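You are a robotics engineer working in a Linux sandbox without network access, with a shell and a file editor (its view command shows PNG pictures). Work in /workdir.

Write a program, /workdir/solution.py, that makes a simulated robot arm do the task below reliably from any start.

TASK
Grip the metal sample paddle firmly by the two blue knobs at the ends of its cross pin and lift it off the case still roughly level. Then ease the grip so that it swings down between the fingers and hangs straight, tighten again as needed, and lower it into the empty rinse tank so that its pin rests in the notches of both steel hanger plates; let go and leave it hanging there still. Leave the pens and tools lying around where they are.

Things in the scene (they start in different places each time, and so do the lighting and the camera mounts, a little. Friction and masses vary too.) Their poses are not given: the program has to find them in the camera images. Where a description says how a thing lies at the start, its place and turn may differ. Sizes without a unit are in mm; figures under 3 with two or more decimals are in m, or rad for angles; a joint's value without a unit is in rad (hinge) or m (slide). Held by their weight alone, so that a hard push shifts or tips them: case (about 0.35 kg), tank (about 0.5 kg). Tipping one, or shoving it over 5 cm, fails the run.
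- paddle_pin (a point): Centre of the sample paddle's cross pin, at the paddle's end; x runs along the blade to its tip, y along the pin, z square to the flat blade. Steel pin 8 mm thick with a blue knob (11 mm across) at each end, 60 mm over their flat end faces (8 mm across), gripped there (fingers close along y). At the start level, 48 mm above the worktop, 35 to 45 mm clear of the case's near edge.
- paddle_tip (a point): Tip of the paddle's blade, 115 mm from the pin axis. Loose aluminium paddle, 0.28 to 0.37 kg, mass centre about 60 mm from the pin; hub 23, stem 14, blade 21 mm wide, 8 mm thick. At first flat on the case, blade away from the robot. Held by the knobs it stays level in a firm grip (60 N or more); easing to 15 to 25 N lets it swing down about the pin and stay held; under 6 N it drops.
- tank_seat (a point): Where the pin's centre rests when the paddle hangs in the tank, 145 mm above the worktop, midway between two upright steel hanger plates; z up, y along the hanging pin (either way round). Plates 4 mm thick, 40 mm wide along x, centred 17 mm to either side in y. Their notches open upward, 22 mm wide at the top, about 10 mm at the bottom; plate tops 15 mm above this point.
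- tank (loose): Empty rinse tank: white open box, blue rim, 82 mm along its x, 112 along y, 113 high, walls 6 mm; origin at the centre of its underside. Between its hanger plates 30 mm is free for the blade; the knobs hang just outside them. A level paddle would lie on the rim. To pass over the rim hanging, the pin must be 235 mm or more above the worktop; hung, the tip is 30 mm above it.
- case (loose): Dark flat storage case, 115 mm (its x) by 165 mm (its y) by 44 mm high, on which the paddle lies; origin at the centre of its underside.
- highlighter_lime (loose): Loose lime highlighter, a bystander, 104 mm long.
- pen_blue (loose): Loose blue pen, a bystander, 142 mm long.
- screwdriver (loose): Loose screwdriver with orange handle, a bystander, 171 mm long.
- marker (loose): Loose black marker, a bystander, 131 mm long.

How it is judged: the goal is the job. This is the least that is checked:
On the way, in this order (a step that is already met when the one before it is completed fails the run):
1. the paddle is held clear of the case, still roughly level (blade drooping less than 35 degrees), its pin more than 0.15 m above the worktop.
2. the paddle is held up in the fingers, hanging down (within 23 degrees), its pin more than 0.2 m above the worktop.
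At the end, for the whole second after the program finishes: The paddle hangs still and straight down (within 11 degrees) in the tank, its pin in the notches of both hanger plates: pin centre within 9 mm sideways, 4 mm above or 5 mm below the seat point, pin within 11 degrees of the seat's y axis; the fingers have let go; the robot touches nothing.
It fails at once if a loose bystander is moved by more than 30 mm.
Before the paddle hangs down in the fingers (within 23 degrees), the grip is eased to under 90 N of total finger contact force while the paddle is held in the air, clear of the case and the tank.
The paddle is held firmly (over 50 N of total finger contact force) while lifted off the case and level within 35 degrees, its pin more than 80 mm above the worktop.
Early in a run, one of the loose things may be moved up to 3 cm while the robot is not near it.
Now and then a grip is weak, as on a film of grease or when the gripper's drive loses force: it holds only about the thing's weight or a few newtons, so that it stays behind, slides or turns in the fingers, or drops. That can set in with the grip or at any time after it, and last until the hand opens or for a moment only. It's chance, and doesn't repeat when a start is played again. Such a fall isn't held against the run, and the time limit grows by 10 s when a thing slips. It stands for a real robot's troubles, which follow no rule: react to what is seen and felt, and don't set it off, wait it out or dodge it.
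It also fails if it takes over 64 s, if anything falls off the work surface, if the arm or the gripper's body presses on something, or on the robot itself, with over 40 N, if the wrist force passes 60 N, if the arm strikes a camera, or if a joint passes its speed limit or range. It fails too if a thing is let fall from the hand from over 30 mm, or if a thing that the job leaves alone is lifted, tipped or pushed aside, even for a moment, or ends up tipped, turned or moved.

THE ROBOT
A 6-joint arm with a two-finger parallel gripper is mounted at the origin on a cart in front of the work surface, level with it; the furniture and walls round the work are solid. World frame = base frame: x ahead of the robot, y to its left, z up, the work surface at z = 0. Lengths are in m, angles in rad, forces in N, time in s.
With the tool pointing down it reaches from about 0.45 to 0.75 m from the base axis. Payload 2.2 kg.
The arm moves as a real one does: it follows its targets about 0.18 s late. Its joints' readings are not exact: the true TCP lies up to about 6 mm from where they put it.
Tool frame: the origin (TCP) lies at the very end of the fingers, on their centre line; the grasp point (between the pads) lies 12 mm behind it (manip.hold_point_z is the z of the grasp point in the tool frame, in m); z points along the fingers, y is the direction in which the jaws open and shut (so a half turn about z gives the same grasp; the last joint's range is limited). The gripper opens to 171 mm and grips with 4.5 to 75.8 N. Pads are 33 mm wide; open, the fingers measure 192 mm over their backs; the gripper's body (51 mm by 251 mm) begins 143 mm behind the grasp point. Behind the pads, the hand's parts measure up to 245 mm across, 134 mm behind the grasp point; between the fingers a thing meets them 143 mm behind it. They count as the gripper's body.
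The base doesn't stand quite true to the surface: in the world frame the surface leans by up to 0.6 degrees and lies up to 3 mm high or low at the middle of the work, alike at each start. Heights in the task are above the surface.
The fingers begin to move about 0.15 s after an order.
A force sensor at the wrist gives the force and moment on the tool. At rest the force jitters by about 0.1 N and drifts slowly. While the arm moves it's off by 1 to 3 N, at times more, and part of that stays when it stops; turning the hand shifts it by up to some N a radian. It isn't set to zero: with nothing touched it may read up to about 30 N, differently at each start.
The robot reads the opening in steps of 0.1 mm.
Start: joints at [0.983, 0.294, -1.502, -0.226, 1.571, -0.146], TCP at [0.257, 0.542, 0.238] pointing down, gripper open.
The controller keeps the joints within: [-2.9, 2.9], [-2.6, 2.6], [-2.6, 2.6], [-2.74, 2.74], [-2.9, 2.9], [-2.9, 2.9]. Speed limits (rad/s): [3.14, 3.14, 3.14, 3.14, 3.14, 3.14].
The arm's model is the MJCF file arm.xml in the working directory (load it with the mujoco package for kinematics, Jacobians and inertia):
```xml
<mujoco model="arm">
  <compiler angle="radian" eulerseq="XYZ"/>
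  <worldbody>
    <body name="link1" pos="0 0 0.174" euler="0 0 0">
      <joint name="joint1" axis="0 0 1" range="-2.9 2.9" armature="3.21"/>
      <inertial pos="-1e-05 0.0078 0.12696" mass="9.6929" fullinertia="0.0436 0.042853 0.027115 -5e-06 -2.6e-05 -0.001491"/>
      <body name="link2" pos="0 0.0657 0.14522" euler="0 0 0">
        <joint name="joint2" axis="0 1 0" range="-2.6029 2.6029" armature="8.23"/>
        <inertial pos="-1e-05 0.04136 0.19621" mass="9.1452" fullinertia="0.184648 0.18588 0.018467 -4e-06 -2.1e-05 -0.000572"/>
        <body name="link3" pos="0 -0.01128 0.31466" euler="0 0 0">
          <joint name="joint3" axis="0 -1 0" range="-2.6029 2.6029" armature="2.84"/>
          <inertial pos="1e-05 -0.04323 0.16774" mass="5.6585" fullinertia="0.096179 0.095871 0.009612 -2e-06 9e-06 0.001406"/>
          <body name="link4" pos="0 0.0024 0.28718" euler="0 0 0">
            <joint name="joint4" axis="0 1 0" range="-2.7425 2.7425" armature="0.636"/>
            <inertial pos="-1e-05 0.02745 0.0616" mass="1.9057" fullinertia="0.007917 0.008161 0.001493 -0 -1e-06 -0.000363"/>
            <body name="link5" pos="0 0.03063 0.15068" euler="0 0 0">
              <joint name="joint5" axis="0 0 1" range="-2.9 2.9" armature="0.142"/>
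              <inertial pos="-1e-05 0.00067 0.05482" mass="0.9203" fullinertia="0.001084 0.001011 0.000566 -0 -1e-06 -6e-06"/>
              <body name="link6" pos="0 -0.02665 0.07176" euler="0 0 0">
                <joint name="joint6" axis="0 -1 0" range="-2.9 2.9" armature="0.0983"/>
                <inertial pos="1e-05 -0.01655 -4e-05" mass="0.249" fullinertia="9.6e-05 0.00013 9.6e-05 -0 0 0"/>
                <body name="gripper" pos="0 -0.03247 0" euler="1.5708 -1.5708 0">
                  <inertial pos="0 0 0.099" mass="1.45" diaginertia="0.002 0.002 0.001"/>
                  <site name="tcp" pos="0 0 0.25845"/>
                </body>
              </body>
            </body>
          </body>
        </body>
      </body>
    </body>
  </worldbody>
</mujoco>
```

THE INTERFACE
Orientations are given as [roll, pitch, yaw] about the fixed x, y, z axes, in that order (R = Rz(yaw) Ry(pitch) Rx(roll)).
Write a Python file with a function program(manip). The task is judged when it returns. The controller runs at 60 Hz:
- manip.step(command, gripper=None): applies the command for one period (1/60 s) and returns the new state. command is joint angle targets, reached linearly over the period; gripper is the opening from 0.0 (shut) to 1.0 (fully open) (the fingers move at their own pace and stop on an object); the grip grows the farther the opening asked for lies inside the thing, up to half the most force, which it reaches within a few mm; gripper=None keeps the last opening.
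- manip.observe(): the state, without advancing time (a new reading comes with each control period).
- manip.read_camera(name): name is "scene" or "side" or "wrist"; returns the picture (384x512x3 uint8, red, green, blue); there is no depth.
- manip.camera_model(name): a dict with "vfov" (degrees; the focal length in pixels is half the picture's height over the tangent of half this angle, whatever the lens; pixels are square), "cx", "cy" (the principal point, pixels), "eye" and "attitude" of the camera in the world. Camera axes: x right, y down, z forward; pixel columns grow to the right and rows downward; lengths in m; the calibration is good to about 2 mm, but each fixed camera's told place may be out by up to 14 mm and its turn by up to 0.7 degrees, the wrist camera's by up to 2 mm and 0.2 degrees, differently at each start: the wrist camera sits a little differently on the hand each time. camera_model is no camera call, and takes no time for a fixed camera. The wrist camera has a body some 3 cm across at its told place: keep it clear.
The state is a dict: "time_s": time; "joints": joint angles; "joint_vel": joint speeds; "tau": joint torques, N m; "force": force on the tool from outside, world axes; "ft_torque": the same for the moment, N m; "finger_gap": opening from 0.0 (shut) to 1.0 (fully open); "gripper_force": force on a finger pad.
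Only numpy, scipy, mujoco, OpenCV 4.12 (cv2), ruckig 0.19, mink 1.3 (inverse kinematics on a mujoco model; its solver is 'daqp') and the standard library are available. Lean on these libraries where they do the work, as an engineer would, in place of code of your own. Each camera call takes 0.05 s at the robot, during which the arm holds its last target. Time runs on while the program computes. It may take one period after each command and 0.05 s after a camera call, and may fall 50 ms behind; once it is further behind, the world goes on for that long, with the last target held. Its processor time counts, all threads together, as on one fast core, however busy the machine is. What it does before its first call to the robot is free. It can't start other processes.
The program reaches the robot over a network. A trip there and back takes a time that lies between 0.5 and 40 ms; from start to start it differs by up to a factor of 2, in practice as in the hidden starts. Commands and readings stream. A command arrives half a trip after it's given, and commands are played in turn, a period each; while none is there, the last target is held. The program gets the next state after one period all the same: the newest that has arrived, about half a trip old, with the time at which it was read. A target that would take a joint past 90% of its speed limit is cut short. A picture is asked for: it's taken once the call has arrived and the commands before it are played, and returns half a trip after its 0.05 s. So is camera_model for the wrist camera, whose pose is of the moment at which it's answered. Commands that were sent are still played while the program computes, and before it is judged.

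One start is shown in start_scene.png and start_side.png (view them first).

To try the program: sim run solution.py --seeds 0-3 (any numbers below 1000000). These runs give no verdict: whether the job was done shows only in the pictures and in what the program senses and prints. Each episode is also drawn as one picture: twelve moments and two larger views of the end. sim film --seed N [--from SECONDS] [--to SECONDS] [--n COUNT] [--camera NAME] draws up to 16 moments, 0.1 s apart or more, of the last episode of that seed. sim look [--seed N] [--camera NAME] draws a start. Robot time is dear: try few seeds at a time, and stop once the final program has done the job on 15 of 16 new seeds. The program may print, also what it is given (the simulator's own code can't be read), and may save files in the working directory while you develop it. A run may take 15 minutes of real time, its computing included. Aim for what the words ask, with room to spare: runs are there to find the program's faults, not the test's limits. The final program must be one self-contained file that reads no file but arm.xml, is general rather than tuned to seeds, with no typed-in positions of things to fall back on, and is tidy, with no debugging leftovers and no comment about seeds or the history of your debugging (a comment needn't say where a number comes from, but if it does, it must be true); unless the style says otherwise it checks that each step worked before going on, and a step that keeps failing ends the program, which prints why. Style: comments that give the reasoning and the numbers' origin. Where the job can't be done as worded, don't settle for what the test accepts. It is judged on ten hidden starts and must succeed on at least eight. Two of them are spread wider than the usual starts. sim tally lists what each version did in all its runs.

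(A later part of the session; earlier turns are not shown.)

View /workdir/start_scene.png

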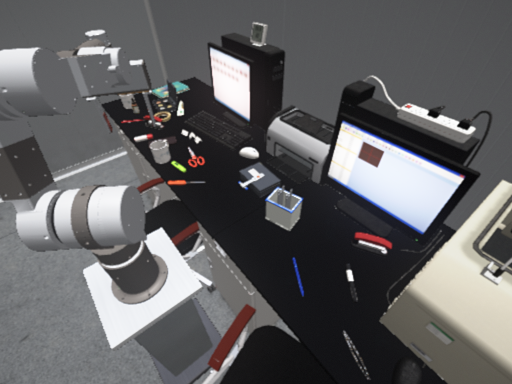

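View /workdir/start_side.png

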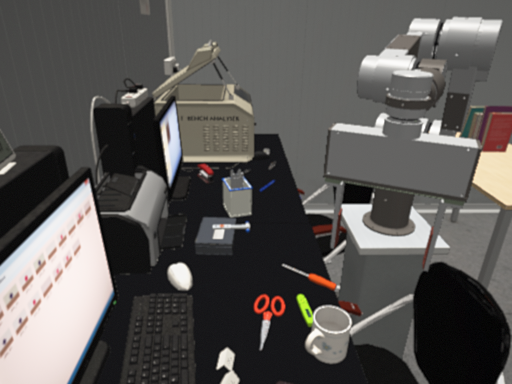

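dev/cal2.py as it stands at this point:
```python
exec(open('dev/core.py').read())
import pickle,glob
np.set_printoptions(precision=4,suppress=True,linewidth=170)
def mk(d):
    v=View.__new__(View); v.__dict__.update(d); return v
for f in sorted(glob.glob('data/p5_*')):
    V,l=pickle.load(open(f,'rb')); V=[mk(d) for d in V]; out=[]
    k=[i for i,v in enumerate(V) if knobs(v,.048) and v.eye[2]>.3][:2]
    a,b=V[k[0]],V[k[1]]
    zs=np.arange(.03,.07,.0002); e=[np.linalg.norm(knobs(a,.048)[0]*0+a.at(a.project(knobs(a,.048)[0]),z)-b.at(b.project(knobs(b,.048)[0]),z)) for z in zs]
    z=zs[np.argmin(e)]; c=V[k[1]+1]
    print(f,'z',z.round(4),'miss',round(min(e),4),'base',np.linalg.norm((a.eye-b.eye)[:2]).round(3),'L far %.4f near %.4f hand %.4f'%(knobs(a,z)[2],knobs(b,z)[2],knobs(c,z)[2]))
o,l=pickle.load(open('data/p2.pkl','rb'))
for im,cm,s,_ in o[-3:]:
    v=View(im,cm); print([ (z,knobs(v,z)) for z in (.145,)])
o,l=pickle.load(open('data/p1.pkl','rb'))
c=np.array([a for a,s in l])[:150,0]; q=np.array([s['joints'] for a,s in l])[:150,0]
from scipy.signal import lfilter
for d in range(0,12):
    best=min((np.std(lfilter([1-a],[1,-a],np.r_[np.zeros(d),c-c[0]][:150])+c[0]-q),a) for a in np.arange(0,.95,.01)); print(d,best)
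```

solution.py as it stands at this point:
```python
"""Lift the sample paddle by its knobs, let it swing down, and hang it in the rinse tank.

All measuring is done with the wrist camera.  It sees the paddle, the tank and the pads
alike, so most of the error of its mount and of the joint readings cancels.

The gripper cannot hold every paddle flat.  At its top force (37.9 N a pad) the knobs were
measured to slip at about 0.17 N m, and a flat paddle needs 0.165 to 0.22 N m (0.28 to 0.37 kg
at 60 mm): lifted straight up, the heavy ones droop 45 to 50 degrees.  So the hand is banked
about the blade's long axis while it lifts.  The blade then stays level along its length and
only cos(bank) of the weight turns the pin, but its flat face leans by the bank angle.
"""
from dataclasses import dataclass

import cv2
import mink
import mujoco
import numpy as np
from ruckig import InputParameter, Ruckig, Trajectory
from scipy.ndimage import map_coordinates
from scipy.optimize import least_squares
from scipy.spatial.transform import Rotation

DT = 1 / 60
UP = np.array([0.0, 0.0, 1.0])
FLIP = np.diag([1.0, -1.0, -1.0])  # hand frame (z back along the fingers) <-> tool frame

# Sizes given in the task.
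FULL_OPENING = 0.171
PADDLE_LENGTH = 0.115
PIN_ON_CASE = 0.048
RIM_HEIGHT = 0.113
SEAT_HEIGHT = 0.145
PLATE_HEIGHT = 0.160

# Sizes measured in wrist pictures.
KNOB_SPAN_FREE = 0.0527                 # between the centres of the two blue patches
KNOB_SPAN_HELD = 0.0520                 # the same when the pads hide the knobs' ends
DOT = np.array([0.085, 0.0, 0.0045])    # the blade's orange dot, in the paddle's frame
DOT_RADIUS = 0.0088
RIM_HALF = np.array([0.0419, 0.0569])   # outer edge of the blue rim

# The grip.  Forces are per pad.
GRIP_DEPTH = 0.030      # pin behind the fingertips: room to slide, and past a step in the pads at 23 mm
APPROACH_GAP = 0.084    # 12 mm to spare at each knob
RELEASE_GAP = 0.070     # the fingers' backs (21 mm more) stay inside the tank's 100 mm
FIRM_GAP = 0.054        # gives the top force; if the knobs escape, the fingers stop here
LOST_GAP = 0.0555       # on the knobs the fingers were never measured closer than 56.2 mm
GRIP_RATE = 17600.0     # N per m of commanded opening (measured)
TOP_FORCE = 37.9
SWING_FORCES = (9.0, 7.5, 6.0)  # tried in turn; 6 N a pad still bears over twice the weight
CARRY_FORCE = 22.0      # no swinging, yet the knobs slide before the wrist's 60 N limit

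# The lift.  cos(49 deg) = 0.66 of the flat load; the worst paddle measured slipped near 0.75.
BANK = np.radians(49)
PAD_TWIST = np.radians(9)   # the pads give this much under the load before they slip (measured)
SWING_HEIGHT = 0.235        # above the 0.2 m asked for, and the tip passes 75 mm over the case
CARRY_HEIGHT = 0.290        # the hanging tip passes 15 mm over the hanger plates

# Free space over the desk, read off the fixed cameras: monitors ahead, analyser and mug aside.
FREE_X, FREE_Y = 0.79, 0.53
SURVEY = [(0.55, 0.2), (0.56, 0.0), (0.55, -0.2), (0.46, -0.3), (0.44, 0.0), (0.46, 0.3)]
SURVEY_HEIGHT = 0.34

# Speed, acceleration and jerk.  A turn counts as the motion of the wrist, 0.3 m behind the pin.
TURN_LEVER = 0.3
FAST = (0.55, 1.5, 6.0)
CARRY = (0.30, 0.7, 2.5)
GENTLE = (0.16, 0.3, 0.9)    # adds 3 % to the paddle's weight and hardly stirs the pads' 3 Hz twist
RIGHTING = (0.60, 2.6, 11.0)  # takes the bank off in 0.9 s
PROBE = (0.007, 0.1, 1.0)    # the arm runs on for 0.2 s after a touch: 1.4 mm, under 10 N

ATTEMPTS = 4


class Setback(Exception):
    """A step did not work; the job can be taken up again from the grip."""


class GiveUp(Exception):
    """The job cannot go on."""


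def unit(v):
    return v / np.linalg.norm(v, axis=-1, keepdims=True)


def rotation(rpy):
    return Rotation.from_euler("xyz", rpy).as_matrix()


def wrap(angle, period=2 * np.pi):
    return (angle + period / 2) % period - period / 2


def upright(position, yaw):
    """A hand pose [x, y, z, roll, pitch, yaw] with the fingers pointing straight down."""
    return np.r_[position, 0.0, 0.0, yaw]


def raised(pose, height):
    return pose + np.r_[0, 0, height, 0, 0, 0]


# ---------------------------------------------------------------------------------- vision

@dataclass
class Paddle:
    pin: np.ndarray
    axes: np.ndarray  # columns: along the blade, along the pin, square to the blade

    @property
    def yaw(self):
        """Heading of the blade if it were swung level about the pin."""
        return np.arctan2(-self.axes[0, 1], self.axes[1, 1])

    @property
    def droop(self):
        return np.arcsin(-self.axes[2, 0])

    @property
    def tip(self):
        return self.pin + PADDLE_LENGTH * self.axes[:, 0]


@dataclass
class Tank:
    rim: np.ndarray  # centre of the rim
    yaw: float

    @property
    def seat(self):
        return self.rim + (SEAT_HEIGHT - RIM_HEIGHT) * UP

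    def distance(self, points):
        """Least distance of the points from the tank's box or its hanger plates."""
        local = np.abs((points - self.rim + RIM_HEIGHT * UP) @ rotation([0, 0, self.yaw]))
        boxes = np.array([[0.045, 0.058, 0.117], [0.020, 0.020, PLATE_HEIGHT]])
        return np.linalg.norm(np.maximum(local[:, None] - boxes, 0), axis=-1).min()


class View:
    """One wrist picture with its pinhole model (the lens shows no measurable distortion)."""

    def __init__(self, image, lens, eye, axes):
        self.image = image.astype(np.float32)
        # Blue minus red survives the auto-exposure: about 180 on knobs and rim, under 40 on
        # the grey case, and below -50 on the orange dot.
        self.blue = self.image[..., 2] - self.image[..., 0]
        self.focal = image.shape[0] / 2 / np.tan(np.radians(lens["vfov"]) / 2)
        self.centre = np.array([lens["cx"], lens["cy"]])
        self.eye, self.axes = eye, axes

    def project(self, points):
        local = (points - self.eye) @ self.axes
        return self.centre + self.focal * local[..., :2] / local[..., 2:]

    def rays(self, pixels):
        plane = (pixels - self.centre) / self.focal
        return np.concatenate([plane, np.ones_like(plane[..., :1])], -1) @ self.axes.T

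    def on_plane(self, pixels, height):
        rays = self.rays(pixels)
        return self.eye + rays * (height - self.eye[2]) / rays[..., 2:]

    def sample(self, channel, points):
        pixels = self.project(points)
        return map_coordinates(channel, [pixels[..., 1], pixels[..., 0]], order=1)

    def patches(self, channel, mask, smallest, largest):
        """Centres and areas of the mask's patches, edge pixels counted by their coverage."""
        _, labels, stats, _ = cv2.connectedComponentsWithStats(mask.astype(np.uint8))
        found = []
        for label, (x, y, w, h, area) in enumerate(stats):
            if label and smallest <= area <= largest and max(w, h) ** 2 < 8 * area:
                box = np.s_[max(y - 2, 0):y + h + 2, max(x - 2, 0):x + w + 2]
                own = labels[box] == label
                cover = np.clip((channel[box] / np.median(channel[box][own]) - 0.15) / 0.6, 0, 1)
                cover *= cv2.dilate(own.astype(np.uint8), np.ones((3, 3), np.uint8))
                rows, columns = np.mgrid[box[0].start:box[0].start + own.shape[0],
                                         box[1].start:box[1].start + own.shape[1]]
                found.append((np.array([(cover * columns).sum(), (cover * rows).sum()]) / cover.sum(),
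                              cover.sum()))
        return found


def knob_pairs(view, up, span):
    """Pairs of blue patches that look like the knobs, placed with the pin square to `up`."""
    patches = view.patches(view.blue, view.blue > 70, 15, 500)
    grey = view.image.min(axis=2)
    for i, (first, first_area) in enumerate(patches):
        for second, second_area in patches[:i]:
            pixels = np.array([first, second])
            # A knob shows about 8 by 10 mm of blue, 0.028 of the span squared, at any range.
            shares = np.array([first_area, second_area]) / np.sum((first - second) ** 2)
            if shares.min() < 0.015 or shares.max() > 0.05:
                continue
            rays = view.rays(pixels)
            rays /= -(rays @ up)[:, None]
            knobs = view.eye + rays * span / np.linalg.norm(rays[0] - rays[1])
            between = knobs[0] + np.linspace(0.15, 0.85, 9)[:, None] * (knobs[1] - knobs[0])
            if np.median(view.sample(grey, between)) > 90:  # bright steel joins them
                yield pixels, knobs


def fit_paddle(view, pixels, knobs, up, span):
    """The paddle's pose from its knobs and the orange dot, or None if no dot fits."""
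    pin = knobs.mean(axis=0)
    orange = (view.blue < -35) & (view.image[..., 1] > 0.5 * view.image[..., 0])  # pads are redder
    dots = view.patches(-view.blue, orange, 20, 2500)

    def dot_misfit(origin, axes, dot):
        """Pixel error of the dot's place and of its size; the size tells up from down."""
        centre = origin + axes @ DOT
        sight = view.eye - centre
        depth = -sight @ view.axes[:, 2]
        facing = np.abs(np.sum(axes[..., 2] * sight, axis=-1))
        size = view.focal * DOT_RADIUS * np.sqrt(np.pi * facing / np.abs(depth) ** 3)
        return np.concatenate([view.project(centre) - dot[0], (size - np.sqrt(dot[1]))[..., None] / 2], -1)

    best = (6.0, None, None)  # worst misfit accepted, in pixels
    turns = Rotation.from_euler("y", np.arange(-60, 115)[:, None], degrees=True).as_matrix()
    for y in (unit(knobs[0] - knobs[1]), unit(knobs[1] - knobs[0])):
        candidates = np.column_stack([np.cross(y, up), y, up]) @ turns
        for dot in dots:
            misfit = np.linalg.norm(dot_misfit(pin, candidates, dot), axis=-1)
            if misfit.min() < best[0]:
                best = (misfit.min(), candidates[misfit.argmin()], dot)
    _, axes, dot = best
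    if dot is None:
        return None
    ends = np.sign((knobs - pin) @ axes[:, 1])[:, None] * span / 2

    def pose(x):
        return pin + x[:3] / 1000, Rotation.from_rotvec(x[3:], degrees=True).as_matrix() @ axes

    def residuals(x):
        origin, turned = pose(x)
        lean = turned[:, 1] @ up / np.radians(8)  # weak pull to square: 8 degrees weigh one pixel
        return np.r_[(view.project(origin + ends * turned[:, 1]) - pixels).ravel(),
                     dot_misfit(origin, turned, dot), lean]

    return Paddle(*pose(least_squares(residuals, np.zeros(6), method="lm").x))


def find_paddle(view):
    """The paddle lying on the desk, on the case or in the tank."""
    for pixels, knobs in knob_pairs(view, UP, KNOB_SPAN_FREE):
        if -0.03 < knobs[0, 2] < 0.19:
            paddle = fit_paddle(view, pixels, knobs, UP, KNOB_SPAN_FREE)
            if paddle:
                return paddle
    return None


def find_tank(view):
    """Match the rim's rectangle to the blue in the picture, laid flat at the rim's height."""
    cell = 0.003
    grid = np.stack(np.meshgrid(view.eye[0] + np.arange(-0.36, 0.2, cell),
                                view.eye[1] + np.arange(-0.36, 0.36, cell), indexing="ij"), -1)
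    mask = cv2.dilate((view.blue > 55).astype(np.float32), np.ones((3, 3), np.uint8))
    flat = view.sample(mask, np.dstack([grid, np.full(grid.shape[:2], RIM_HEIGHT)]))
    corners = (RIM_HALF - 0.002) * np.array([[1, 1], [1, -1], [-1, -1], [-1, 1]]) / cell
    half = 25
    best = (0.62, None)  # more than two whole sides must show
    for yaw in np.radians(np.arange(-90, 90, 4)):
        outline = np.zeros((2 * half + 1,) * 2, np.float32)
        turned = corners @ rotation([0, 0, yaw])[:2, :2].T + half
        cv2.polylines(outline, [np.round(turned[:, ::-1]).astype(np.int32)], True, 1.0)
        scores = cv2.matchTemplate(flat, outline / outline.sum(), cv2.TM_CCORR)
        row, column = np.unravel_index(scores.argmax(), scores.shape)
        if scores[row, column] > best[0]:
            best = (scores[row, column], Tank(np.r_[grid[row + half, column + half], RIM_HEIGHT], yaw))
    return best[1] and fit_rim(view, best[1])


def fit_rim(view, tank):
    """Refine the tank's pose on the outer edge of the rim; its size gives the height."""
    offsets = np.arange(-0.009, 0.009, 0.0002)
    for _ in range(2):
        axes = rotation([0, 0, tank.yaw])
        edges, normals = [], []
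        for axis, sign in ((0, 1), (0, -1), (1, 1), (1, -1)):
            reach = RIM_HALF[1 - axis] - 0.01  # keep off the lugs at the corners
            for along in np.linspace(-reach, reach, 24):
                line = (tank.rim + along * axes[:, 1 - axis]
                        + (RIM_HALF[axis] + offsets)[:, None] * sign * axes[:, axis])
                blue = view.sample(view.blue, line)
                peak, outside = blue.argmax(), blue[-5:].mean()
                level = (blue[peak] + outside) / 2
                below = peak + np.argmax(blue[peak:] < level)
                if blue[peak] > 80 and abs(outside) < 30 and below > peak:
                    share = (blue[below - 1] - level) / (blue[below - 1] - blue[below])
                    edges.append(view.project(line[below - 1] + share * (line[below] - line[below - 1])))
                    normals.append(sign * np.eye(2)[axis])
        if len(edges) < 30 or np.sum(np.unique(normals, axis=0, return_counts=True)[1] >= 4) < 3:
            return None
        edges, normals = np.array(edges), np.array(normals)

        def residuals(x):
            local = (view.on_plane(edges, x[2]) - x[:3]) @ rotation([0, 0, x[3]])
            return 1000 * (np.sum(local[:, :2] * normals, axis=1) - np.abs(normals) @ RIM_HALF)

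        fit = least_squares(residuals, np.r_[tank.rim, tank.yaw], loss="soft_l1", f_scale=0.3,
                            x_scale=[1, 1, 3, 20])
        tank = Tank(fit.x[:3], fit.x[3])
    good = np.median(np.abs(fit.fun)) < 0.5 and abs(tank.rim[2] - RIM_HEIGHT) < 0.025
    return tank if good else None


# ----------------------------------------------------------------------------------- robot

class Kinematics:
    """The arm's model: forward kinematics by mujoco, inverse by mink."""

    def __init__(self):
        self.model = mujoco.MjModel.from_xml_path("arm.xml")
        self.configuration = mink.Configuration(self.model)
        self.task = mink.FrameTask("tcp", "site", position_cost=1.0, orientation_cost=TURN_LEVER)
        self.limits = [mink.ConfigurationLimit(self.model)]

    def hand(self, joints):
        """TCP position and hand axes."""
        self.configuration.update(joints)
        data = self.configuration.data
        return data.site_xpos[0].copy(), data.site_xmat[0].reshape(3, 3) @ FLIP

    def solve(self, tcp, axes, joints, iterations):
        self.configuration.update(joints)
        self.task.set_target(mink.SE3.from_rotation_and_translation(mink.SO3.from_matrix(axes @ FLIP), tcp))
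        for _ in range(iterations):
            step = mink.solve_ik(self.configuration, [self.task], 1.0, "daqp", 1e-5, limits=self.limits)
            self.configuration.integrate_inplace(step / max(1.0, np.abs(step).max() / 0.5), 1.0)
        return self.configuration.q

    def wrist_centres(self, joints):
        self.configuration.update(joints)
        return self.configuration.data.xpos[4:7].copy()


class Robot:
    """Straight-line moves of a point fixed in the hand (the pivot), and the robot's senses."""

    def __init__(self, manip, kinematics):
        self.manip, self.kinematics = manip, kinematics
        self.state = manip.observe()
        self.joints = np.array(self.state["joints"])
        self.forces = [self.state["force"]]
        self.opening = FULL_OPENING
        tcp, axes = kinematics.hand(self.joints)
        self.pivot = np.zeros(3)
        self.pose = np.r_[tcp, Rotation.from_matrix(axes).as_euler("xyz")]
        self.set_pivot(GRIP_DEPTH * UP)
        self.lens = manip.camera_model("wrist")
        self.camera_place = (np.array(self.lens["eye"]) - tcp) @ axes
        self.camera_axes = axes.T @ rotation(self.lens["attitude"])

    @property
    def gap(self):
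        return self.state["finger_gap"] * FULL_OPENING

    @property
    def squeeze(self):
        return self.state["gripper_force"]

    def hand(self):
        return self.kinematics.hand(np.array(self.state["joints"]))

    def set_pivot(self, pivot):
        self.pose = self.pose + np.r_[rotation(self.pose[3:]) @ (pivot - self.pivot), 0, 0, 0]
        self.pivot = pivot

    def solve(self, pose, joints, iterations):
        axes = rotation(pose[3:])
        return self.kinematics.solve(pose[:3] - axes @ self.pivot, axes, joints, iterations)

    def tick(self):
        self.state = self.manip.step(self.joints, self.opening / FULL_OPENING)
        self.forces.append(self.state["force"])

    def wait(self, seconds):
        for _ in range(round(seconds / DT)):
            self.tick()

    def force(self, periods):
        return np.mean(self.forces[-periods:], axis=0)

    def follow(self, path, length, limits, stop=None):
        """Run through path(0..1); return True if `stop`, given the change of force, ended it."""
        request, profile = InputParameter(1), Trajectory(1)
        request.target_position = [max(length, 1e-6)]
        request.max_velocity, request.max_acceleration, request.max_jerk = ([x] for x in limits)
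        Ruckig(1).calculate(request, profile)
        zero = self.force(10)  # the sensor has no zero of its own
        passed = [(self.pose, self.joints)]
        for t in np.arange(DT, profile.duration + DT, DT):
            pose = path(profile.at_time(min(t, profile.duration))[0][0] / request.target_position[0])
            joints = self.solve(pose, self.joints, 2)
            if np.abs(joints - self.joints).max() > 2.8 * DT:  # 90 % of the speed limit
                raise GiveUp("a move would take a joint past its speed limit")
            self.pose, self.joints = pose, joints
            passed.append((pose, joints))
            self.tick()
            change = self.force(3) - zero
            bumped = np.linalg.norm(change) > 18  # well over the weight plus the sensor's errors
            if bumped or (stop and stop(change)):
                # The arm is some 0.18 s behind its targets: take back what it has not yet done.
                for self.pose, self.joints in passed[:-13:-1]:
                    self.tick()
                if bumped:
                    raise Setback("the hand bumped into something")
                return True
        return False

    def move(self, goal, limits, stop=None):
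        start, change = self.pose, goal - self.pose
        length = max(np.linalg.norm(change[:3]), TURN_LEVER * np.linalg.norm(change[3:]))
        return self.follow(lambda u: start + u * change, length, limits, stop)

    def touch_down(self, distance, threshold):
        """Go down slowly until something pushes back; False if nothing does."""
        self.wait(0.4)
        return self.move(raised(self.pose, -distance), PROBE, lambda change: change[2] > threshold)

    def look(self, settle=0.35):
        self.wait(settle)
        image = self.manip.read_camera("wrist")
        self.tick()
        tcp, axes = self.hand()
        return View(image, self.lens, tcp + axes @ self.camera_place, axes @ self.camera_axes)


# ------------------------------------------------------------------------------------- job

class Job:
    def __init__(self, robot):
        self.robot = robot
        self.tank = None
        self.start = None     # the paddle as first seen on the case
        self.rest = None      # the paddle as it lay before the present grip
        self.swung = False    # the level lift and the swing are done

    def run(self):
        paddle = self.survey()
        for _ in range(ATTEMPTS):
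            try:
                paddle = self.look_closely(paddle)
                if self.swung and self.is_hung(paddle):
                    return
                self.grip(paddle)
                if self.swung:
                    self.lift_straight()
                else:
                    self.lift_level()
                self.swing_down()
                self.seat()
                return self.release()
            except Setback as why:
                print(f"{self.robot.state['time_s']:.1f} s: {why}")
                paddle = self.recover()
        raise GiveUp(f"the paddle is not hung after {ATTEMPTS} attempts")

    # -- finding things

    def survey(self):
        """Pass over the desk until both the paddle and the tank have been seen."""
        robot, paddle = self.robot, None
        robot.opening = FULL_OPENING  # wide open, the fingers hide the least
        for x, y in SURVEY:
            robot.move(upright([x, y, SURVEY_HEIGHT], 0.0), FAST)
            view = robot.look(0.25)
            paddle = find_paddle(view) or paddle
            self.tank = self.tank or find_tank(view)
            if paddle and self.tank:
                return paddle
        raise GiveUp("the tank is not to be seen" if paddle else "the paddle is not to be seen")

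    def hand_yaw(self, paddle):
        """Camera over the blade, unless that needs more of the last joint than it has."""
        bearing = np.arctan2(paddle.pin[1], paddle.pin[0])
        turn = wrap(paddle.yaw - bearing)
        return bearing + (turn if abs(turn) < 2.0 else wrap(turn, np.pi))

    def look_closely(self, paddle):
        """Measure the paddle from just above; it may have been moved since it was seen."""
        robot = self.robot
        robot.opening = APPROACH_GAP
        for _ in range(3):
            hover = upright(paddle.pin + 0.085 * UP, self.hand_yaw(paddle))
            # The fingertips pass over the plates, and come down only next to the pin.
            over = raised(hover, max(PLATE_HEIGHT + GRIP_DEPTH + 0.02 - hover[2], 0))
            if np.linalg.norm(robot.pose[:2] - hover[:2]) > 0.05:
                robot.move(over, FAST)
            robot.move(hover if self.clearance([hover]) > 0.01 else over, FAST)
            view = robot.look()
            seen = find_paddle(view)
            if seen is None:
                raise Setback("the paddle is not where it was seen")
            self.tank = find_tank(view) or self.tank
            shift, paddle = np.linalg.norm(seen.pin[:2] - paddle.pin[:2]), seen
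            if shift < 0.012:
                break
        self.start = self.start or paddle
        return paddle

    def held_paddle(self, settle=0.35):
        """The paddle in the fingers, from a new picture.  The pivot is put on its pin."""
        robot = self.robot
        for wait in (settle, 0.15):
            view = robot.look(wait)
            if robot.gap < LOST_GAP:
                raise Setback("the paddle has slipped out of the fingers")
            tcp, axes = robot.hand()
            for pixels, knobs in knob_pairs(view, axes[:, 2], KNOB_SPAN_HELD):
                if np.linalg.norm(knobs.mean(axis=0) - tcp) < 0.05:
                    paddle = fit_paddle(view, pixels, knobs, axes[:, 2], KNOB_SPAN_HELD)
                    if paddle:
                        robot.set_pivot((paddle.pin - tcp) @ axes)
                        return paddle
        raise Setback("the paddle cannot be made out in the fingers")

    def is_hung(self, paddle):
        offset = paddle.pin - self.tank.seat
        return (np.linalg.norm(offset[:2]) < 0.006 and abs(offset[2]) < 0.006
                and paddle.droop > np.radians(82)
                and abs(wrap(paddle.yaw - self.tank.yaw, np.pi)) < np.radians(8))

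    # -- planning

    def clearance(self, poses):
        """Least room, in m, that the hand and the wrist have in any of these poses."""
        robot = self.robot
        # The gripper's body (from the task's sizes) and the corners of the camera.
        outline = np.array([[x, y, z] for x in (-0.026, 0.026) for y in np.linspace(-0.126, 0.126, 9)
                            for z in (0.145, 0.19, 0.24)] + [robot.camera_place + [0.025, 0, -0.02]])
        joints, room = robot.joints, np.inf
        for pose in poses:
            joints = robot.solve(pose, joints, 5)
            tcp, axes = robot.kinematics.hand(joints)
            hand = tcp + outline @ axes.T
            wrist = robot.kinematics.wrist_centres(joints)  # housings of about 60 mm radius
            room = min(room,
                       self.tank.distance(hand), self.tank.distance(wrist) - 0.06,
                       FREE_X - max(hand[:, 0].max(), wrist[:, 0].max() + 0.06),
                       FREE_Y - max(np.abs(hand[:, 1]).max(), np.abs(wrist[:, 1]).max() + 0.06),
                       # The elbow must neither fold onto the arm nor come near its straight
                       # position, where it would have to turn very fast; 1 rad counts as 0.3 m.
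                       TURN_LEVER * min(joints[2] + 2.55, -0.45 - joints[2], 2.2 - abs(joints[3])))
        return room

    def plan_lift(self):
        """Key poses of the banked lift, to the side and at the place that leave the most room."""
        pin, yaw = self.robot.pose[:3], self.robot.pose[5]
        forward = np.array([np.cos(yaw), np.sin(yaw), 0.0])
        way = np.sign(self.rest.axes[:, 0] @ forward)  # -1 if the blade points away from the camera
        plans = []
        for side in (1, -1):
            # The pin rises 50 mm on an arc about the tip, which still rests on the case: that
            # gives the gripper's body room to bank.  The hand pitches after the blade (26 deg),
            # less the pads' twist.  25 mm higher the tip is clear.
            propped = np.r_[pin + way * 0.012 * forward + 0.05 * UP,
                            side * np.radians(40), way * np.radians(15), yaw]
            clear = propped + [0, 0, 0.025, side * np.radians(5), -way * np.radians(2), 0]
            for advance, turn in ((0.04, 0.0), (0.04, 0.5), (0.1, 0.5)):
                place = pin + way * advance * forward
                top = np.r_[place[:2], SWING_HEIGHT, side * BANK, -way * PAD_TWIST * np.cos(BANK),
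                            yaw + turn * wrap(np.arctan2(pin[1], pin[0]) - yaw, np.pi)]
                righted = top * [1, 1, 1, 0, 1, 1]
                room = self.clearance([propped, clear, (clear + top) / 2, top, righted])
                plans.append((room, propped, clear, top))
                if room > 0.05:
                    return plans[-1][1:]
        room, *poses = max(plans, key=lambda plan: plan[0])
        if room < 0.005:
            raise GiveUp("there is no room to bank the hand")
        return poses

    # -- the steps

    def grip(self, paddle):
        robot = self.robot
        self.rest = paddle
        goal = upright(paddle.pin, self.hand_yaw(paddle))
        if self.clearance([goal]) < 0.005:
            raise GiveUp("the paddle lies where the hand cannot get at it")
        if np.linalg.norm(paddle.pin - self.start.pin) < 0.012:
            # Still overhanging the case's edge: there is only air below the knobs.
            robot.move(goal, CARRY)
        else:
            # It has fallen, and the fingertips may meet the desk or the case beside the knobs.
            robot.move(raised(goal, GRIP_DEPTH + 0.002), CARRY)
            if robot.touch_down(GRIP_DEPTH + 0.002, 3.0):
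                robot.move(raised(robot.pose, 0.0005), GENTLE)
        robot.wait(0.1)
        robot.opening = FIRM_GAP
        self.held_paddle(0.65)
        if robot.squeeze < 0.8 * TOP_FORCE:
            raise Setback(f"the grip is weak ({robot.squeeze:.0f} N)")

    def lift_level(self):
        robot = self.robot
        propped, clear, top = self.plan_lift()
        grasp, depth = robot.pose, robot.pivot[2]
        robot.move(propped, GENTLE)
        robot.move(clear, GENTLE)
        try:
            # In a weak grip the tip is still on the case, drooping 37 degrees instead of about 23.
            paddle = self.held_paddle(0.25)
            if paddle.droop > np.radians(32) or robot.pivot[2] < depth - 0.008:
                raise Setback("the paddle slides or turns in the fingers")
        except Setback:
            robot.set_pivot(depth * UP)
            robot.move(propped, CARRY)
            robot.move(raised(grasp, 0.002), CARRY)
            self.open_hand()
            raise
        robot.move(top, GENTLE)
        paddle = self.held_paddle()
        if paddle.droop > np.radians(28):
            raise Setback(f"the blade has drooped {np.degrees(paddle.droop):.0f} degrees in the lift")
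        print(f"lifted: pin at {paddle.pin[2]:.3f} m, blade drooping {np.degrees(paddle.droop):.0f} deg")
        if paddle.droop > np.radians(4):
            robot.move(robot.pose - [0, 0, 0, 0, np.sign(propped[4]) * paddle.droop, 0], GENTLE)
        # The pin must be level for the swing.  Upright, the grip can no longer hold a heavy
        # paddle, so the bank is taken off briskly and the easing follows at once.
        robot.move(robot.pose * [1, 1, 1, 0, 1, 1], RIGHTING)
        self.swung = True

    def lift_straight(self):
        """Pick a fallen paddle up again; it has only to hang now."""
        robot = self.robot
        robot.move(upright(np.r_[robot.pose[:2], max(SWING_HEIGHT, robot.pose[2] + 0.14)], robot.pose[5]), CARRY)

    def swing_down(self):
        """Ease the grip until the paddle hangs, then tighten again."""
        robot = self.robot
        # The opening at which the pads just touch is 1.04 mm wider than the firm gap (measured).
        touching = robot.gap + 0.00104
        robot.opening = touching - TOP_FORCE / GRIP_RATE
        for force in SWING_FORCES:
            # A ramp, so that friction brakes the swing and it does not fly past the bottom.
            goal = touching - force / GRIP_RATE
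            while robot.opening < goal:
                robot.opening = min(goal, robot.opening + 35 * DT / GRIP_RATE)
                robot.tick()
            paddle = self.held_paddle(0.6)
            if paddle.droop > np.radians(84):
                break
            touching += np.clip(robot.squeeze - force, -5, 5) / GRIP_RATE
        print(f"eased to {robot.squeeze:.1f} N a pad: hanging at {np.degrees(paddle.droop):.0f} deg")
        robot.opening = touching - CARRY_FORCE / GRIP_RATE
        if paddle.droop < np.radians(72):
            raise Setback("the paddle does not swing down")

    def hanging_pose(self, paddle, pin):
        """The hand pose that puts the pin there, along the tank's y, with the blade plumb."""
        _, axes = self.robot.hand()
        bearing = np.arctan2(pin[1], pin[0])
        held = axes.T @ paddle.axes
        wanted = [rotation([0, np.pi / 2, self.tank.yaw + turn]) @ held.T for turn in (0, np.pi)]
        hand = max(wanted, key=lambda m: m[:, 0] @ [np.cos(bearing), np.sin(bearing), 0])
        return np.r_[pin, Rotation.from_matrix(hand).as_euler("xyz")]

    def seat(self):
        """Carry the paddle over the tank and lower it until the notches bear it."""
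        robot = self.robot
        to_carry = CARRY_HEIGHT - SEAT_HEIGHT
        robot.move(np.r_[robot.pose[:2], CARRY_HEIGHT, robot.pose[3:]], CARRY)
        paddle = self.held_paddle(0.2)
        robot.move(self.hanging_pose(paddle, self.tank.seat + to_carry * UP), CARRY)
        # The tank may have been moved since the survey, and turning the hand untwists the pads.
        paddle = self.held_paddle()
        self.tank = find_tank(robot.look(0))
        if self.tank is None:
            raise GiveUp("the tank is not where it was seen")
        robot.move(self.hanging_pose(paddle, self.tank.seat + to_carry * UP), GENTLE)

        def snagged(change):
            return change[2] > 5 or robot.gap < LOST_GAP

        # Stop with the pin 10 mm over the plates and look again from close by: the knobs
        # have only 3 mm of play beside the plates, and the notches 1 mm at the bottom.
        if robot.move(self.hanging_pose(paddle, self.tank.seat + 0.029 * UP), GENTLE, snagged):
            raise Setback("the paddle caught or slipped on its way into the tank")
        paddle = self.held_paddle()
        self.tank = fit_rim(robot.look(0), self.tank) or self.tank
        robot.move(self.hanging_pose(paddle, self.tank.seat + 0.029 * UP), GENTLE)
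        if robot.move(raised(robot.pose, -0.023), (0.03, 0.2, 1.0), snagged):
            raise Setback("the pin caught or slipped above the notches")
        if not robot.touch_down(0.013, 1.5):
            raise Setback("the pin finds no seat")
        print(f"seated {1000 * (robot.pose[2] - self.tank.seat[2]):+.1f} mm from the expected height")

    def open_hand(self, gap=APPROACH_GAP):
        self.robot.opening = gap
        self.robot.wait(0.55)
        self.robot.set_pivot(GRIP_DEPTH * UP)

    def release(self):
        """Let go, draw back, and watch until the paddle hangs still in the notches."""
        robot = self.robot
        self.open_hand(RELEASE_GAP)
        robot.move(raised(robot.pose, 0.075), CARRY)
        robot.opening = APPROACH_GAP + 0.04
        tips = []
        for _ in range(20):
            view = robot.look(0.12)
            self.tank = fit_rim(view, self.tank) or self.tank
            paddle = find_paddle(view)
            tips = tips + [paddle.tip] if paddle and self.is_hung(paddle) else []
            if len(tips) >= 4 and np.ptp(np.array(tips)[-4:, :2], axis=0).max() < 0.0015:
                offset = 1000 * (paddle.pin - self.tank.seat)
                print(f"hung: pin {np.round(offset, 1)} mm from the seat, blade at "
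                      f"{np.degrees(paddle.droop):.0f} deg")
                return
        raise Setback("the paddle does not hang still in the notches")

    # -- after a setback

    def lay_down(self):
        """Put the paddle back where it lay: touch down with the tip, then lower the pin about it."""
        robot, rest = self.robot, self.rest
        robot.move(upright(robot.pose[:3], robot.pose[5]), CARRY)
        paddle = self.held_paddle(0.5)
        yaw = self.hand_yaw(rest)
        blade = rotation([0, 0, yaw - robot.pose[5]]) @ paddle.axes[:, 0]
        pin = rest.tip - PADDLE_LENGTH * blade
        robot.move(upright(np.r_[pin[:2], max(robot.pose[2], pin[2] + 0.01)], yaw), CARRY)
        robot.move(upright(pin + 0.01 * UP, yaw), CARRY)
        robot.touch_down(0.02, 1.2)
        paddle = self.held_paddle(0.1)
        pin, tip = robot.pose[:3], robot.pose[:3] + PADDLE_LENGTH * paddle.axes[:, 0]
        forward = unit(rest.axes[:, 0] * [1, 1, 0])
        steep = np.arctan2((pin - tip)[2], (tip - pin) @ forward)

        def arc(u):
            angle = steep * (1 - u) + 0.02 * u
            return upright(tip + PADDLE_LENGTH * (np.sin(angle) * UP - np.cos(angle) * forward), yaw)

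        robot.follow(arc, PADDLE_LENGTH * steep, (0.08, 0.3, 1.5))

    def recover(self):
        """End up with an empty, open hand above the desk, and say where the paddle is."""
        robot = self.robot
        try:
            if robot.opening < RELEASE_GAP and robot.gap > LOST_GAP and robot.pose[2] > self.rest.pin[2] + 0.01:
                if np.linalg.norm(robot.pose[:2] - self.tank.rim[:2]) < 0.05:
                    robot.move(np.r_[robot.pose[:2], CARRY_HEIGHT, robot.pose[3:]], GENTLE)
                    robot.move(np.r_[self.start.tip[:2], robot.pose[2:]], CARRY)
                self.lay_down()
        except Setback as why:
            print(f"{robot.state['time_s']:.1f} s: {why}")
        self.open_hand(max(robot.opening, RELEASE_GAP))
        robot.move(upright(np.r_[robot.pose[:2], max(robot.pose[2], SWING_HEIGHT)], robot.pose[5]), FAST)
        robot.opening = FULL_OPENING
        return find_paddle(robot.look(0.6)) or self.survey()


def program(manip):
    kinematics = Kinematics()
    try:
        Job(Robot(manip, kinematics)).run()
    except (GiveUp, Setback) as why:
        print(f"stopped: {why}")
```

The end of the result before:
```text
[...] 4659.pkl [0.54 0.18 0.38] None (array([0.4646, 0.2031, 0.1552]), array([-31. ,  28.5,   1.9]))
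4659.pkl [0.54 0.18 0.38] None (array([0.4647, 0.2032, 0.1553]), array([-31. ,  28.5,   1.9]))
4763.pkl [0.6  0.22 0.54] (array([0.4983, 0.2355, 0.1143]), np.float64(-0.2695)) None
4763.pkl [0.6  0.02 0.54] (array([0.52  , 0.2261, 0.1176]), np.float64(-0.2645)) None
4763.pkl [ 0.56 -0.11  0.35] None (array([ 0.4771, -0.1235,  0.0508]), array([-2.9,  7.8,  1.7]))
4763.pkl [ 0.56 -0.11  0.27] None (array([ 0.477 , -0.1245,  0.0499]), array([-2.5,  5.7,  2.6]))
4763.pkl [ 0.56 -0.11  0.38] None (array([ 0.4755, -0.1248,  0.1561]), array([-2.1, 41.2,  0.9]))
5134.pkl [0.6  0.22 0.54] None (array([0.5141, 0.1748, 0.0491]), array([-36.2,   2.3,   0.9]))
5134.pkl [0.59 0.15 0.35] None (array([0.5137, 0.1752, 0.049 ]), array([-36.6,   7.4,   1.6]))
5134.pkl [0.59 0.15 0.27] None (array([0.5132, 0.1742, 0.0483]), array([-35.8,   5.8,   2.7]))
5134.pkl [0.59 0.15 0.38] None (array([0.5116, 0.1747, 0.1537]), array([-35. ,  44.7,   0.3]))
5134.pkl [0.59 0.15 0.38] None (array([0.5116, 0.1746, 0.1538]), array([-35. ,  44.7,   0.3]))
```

```bash
cd /workdir; cat > dev/off2.py <<'E'
import sys,pickle,glob,time; sys.path.insert(0,'.')
from solution import *
np.set_printoptions(precision=2,suppress=True,linewidth=170)
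T=[]
for f in sorted(glob.glob('data/p5_*')):
    V,l=pickle.load(open(f,'rb'))
    for d in V[:4]:
        v=View(d['im'],dict(vfov=np.degrees(2*np.arctan(192/d['f'])),cx=d['c'][0],cy=d['c'][1]),d['eye'],d['R'])
        for px,kn in knob_pairs(v,UP,KNOB_SPAN_FREE):
            if abs(kn[0,2]-.048)>.02: continue
            orange=(v.blue<-35)&(v.image[...,1]>.5*v.image[...,0]); y=unit(kn[0]-kn[1]); y*=np.sign(y[1]); x=np.cross(y,UP); pin=kn.mean(0)
            c=pin+.085*x+.0045*UP; u=v.project(c); s=''
            for p,a in v.patches(-v.blue,orange,20,2500):
                if np.linalg.norm(p-u)<15:
                    dep=(c-v.eye)@v.axes[:,2]; s='r %.2f'%(1000*np.sqrt(a/np.pi/((v.eye-c)[2]/dep**3))/v.focal),(v.on_plane(p,c[2])-pin)@np.c_[x,y]*1000
            ui=np.clip(u.astype(int),0,[511,383]); print(f[-8:],v.eye[2].round(2),kn[0,2].round(4),u,v.image[ui[1],ui[0]],s)
    T.append(V[1]['im'].astype('u1')[...,::-1])
cv2.imwrite('m.png',np.hstack([T[0],T[3],T[1]]))
E
python dev/off2.py
```

View /workdir/m.png

```text
4296.pkl 0.54 0.0513 [461.59 163.61] [255. 251. 220.] 
4296.pkl 0.35 0.0478 [281.22  80.59] [255. 237. 196.] ('r 8.17', array([85.27,  0.06]))
4296.pkl 0.27 0.0453 [294.29  79.95] [241. 171. 131.] ('r 8.45', array([86.45, -0.04]))
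4553.pkl 0.54 0.0489 [369.27 148.68] [255. 222. 157.] ('r 7.81', array([84.82,  1.11]))
4553.pkl 0.35 0.0477 [284.44  81.77] [255. 218. 148.] ('r 8.05', array([85.1 ,  0.24]))
4553.pkl 0.27 0.0443 [294.43  80.43] [227. 146.  99.] ('r 8.37', array([86.63,  0.13]))
4659.pkl 0.54 0.0496 [303.88 142.05] [255. 237. 173.] ('r 7.69', array([84.87,  0.32]))
4659.pkl 0.35 0.0471 [284.34  82.18] [254. 204. 142.] ('r 8.11', array([85.42,  0.09]))
4659.pkl 0.27 0.0441 [294.46  80.09] [232. 146. 101.] ('r 8.41', array([86.76, -0.  ]))
4763.pkl 0.54 0.052 [379.18 123.56] [255. 255. 227.] 
4763.pkl 0.35 0.0489 [283.52  80.82] [255. 219. 152.] ('r 8.13', array([85.22,  0.25]))
4763.pkl 0.27 0.0459 [294.5   79.85] [238. 151. 102.] ('r 8.41', array([86.6 , -0.02]))
5134.pkl 0.54 0.0476 [335.74 104.71] [255. 220. 156.] ('r 7.88', array([85.14,  0.05]))
5134.pkl 0.35 0.0467 [283.75  83.34] [251. 176. 123.] ('r 8.18', array([85.46,  0.31]))
5134.pkl 0.27 0.044 [293.32  80.37] [225. 138.  94.] ('r 8.39', array([86.73, -0.03]))
```

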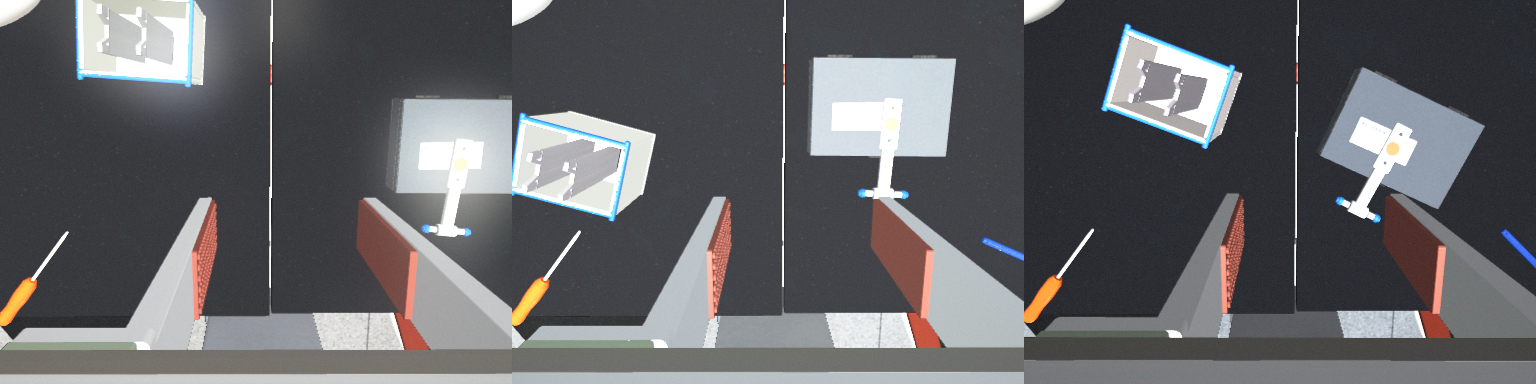

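```bash
cd /workdir; python - <<'E'
s=open('solution.py').read()
i=s.index("def fit_paddle("); j=s.index("def find_paddle(")
s=s[:i]+'''def outline_contrast(view, pin, candidates):
    """How well the paddle's edges show in the picture (0 to 1) for each candidate orientation."""
    def side(x0, x1, y):
        return [[[x, y + np.sign(y) * step, 0.0] for x in np.linspace(x0, x1, 6)] for step in (-0.003, 0.004)]

    edges = np.array([side(x0, x1, sign * y) for sign in (1, -1)
                      for x0, x1, y in ((0.014, 0.034, 0.007), (0.036, 0.054, 0.007), (0.066, 0.11, 0.0105))])
    grey = view.sample(view.grey, pin + np.einsum("cij,esnj->cesni", candidates, edges))
    sides = np.clip(grey[:, :, 0] - grey[:, :, 1], -50, 50).mean(axis=-1)
    # The tip is seen foreshortened, so its edge is straddled in pixels rather than in mm.
    face = np.sign(candidates[:, :, 2] @ (view.eye - pin))[:, None] * 0.004 * candidates[:, :, 2]
    tip = view.project(pin + PADDLE_LENGTH * candidates[:, :, 0] + face)
    out = unit(tip - view.project(pin + face))
    inside, outside = (map_coordinates(view.grey, (tip + step * out).T[::-1], order=1) for step in (-1.5, 1.5))
    return (0.75 * np.abs(sides).mean(axis=-1) + 0.25 * np.minimum(np.abs(inside - outside), 50)) / 50


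def fit_paddle(view, pixels, knobs, up, span):
    """The paddle's pose: the knobs give the pin, the orange dot or the outline gives the blade."""
    pin, y = knobs.mean(axis=0), unit(knobs[0] - knobs[1])
    droops = np.tile(np.arange(-50, 110), 2)
    turns = Rotation.from_euler("y", droops[:160, None], degrees=True).as_matrix()
    candidates = np.concatenate([np.column_stack([np.cross(way, up), way, up]) @ turns for way in (y, -y)])

    def dot_misfit(origin, axes, dot):
        """Pixel error of the dot's place and of its size; the size tells up from down."""
        centre = origin + axes @ DOT
        sight = view.eye - centre
        facing = np.abs(np.sum(axes[..., 2] * sight, axis=-1))
        size = view.focal * DOT_RADIUS * np.sqrt(np.pi * facing / np.abs(sight @ view.axes[:, 2]) ** 3)
        return np.concatenate([view.project(centre) - dot[0], (size - np.sqrt(dot[1]))[..., None] / 2], -1)

    orange = (view.blue < -25) & (view.image[..., 1] > 0.5 * view.image[..., 0])  # the pads are redder
    dots = view.patches(-view.blue, orange, 20, 2500)
    misfits = np.array([np.linalg.norm(dot_misfit(pin, candidates, dot), axis=-1) for dot in dots])
    if not dots or misfits.min() > 6:
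        # Glare can wash the dot out, and a fallen paddle may lie dot down.
        contrast = outline_contrast(view, pin, candidates) - 0.03 * np.abs(droops) / 90
        return Paddle(pin, candidates[contrast.argmax()]) if contrast.max() > 0.4 else None
    which, turn = np.unravel_index(misfits.argmin(), misfits.shape)
    dot, axes = dots[which], candidates[turn]
    ends = np.sign((knobs - pin) @ axes[:, 1])[:, None] * span / 2

    def pose(x):
        return pin + x[:3] / 1000, Rotation.from_rotvec(x[3:], degrees=True).as_matrix() @ axes

    def residuals(x):
        origin, turned = pose(x)
        lean = turned[:, 1] @ up / np.radians(4)  # weak pull to square: 4 degrees weigh one pixel
        return np.r_[(view.project(origin + ends * turned[:, 1]) - pixels).ravel(),
                     dot_misfit(origin, turned, dot), lean]

    return Paddle(*pose(least_squares(residuals, np.zeros(6), method="lm").x))


'''+s[j:]
s=s.replace("DOT_RADIUS = 0.0088","DOT_RADIUS = 0.0083")
s=s.replace("    grey = view.image.min(axis=2)\n","").replace("view.sample(grey, between)","view.sample(view.grey, between)")
s=s.replace("        self.focal = image","        self.grey = self.image.mean(axis=2)\n        self.focal = image")
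s=s.replace("""        robot, rest = self.robot, self.rest
""","""        robot, rest = self.robot, self.start
        forward = rotation([0, 0, rest.yaw])[:, 0]
""").replace("pin = rest.tip - PADDLE_LENGTH * blade","pin = rest.pin + PADDLE_LENGTH * (forward - blade)").replace("        forward = unit(rest.axes[:, 0] * [1, 1, 0])\n","")
open('solution.py','w').write(s)
E
cat > dev/off3.py <<'E'
import sys,pickle,glob,time; sys.path.insert(0,'.')
import solution as S
from solution import *
np.set_printoptions(precision=4,suppress=True,linewidth=170)
def both(v):
    a=find_paddle(v); S.DOT=S.DOT+[0,.5,0]; b=find_paddle(v); S.DOT=S.DOT-[0,.5,0]
    f=lambda p:p and tuple(np.degrees([p.yaw,p.droop,np.arcsin(p.axes[2,1])]).round(1).tolist())
    return f(a),f(b)
o,l=pickle.load(open('data/p2.pkl','rb'))
for i,x in enumerate(o):
    v=View(x[0],x[1],np.array(x[1]['eye']),rotation(x[1]['attitude'])); 
    if 4<=i<=10: v.eye=v.eye-[0,0,.15]
    print(i,*both(v))
for f in sorted(glob.glob('data/p5_*')):
    V,l=pickle.load(open(f,'rb'))
    for d in V[:5]:
        v=View(d['im'],dict(vfov=np.degrees(2*np.arctan(192/d['f'])),cx=d['c'][0],cy=d['c'][1]),d['eye'],d['R'])
        print(f[-8:],v.eye.round(2),*both(v))
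E
python dev/off3.py
cat > dev/mc.py <<'E'
import sys,time; sys.path.insert(0,'.')
from solution import *
np.set_printoptions(precision=3,suppress=True,linewidth=170)
class M:
    def observe(s): return dict(joints=np.array([0.983,0.294,-1.502,-0.226,1.571,-0.146]),force=np.zeros(3))
    def camera_model(s,n): return dict(vfov=50,cx=252,cy=182,eye=[0.2711,0.6232,0.475],attitude=[2.9097,0.0016,-0.442])
K=Kinematics(); rng=np.random.default_rng(0); bad=0; rooms=[]; sp=[]; T=[]
W=float(sys.argv[1])
for n in range(300):
    s=rng.choice([-1,1]); yaw=rng.uniform(-.65,.65)*W
    while 1:
        case=np.array([rng.uniform(.52-.1*(W-1),.64+.1*(W-1)),s*rng.uniform(.06,.24*W),0]); tank=np.array([rng.uniform(.47,.68),-s*rng.uniform(.04,.24*W),.113])
        if np.linalg.norm((case-tank)[:2])>.21: break
    Z=rotation([0,0,yaw]); pin=case+Z@[-.097,rng.uniform(-.04,.04),.048]
    r=Robot(M(),K); j=Job(r); j.tank=Tank(tank,rng.uniform(-.5,.5)); j.rest=j.start=Paddle(pin,Z)
    r.pose=upright(pin,yaw); r.joints=r.solve(r.pose,np.array([0,.3,-2,-.7,1.57,0]),20)
    t=time.time()
    try: P=j.plan_lift()
    except GiveUp: bad+=1; print('none',pin,yaw,tank); continue
    T.append(time.time()-t)
    top=P[2]; rooms.append(j.clearance([*P,top*[1,1,1,0,1,1]])); q=r.solve(top,r.joints,20); m=0; prev=0
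    for tt in np.linspace(0,1,55)[1:]:
        u=tt**3*(10-15*tt+6*tt*tt); q1=r.solve(top*[1,1,1,1-u,1,1],q,2); m=max(m,abs(q1-q).max()*60*2/1.875); q=q1
    sp.append(m)
print(bad,np.percentile(rooms,[0,2,10,50]),np.percentile(sp,[50,90,98,100]),np.percentile(T,[50,100]))
E
python dev/mc.py 1; python dev/mc.py 1.25
```

```text
0 (-31.3, 3.0, 0.2) (-31.2, 49.0, 0.0)
1 (-31.2, 1.5, 0.2) (-31.2, -12.0, 0.0)
2 (-30.6, 1.7, 0.8) (-30.5, -6.0, 0.0)
3 (-29.5, 8.9, -0.5) (-29.9, 49.0, 0.0)
4 (-29.8, 48.5, 0.8) (-29.6, 52.0, 0.0)
5 (-29.8, 48.5, 0.9) (-29.6, 52.0, 0.0)
6 (150.8, 72.4, -0.6) (-29.0, 82.0, 0.0)
7 (150.6, 85.9, -1.2) (151.0, 86.0, 0.0)
8 (150.6, 83.2, -0.9) (150.9, 87.0, 0.0)
9 (150.6, 83.4, -1.0) (150.9, 86.0, 0.0)
10 (-167.4, 83.5, -1.0) (-167.0, 85.0, 0.0)
11 (-167.4, 83.5, -1.0) (-167.0, 65.0, 0.0)
12 (-167.4, 83.5, -1.0) (13.0, 78.0, 0.0)
13 (-167.4, 83.9, -0.9) (12.9, 76.0, 0.0)
14 (-168.0, 83.9, -0.3) (12.1, 80.0, 0.0)
15 (-167.9, 83.9, -0.4) (12.2, 78.0, 0.0)
16 (-168.0, 83.9, -0.3) (12.1, 78.0, 0.0)
4296.pkl [0.6  0.22 0.54] None None
4296.pkl [0.6  0.02 0.54] (-5.0, 1.4, -0.5) (-5.2, -4.0, 0.0)
4296.pkl [ 0.51 -0.21  0.35] (-5.1, 2.4, 0.2) (-5.0, -5.0, 0.0)
4296.pkl [ 0.51 -0.21  0.27] (-5.5, 1.2, 0.7) (-5.4, -7.0, 0.0)
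4296.pkl [ 0.51 -0.21  0.38] (-5.9, 49.8, 0.8) (-5.7, 48.0, 0.0)
4553.pkl [0.6  0.22 0.54] None None
4553.pkl [0.6  0.02 0.54] (-26.5, 2.6, -0.1) (-26.4, -7.0, 0.0)
4553.pkl [ 0.54 -0.09  0.35] (-26.4, 4.1, 0.2) (-26.3, -13.0, 0.0)
4553.pkl [ 0.54 -0.1   0.27] (-25.5, 2.0, 0.7) (-25.4, -8.0, 0.0)
4553.pkl [ 0.54 -0.1   0.38] (-25.4, 47.6, 0.6) (-25.2, 51.0, 0.0)
4659.pkl [0.6  0.22 0.54] (-31.3, 2.2, 0.0) (-31.1, -5.0, 0.0)
4659.pkl [0.54 0.18 0.35] (-31.3, 3.0, 0.4) (-31.2, -10.0, 0.0)
4659.pkl [0.54 0.18 0.27] (-30.6, 1.8, 0.8) (-30.4, -6.0, 0.0)
4659.pkl [0.54 0.18 0.38] (-30.3, 28.0, 0.4) (-30.4, 44.0, 0.0)
4659.pkl [0.54 0.18 0.38] (-30.3, 28.0, 0.4) (-30.4, 44.0, 0.0)
4763.pkl [0.6  0.22 0.54] None None
4763.pkl [0.6  0.02 0.54] (-2.1, 0.7, -0.2) (-2.1, -3.0, 0.0)
4763.pkl [ 0.56 -0.11  0.35] (-2.5, 3.2, 0.2) (-2.4, 2.0, 0.0)
4763.pkl [ 0.56 -0.11  0.27] (-2.0, 1.6, 0.8) (-1.8, -6.0, 0.0)
4763.pkl [ 0.56 -0.11  0.38] (-1.9, 41.2, 0.6) (-1.8, 48.0, 0.0)
5134.pkl [0.6  0.22 0.54] (-36.0, 1.0, 0.2) (-35.9, -13.0, 0.0)
5134.pkl [0.59 0.15 0.35] (-36.2, 3.0, 0.1) (-36.2, -9.0, 0.0)
5134.pkl [0.59 0.15 0.27] (-35.2, 1.8, 0.9) (-35.1, -7.0, 0.0)
5134.pkl [0.59 0.15 0.38] (-35.0, 44.6, 0.2) (-34.9, 51.0, 0.0)
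5134.pkl [0.59 0.15 0.38] (-35.0, 44.6, 0.2) (-34.9, 51.0, 0.0)
none [ 0.46  -0.269  0.048] 0.5785320427960144 [0.643 0.118 0.113]
none [ 0.481 -0.262  0.048] 0.5056748554251503 [0.576 0.057 0.113]
none [ 0.487 -0.28   0.048] 0.5610398140182954 [0.672 0.185 0.113]
none [ 0.464 -0.229  0.048] 0.6109069699995006 [0.614 0.225 0.113]
none [ 0.459 -0.239  0.048] 0.6242364629512115 [0.519 0.182 0.113]
none [ 0.474 -0.293  0.048] 0.6193810384435129 [0.487 0.176 0.113]
6 [0.006 0.02  0.053 0.087] [2.043 2.863 3.368 3.525] [0.002 0.013]
none [ 0.563 -0.305  0.048] 0.7813574255113738 [0.615 0.141 0.113]
none [ 0.462 -0.339  0.048] 0.46653474966911035 [0.482 0.127 0.113]
none [ 0.439 -0.297  0.048] 0.6134844720416687 [0.636 0.248 0.113]
none [ 0.491 -0.287  0.048] 0.770224657885077 [0.662 0.164 0.113]
none [ 0.474 -0.306  0.048] 0.7893756571941811 [0.487 0.268 0.113]
none [ 0.487 -0.207  0.048] 0.6499119143382913 [0.534 0.1   0.113]
none [0.429 0.29  0.048] -0.5700335126698866 [ 0.651 -0.271  0.113]
none [ 0.482 -0.323  0.048] 0.6320935692814379 [0.576 0.062 0.113]
none [ 0.483 -0.204  0.048] 0.5555505156703848 [0.498 0.069 0.113]
none [ 0.443 -0.332  0.048] 0.5139008946855806 [0.579 0.233 0.113]
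none [ 0.497 -0.351  0.048] 0.5275468286301975 [0.536 0.237 0.113]
none [0.447 0.318 0.048] -0.6565088823420019 [ 0.521 -0.056  0.113]
none [ 0.488 -0.339  0.048] 0.7012997675228693 [0.672 0.229 0.113]
none [0.44  0.304 0.048] -0.663648477217199 [ 0.604 -0.286  0.113]
none [ 0.461 -0.286  0.048] 0.7636337124993757 [0.614 0.28  0.113]
none [ 0.475 -0.275  0.048] 0.63751559728924 [0.66  0.142 0.113]
none [ 0.501 -0.145  0.048] 0.7307730338398128 [0.63  0.242 0.113]
none [ 0.437 -0.287  0.048] 0.7329448134573275 [0.474 0.139 0.113]
18 [0.006 0.01  0.042 0.085] [2.041 2.803 3.338 4.3  ] [0.002 0.013]
```

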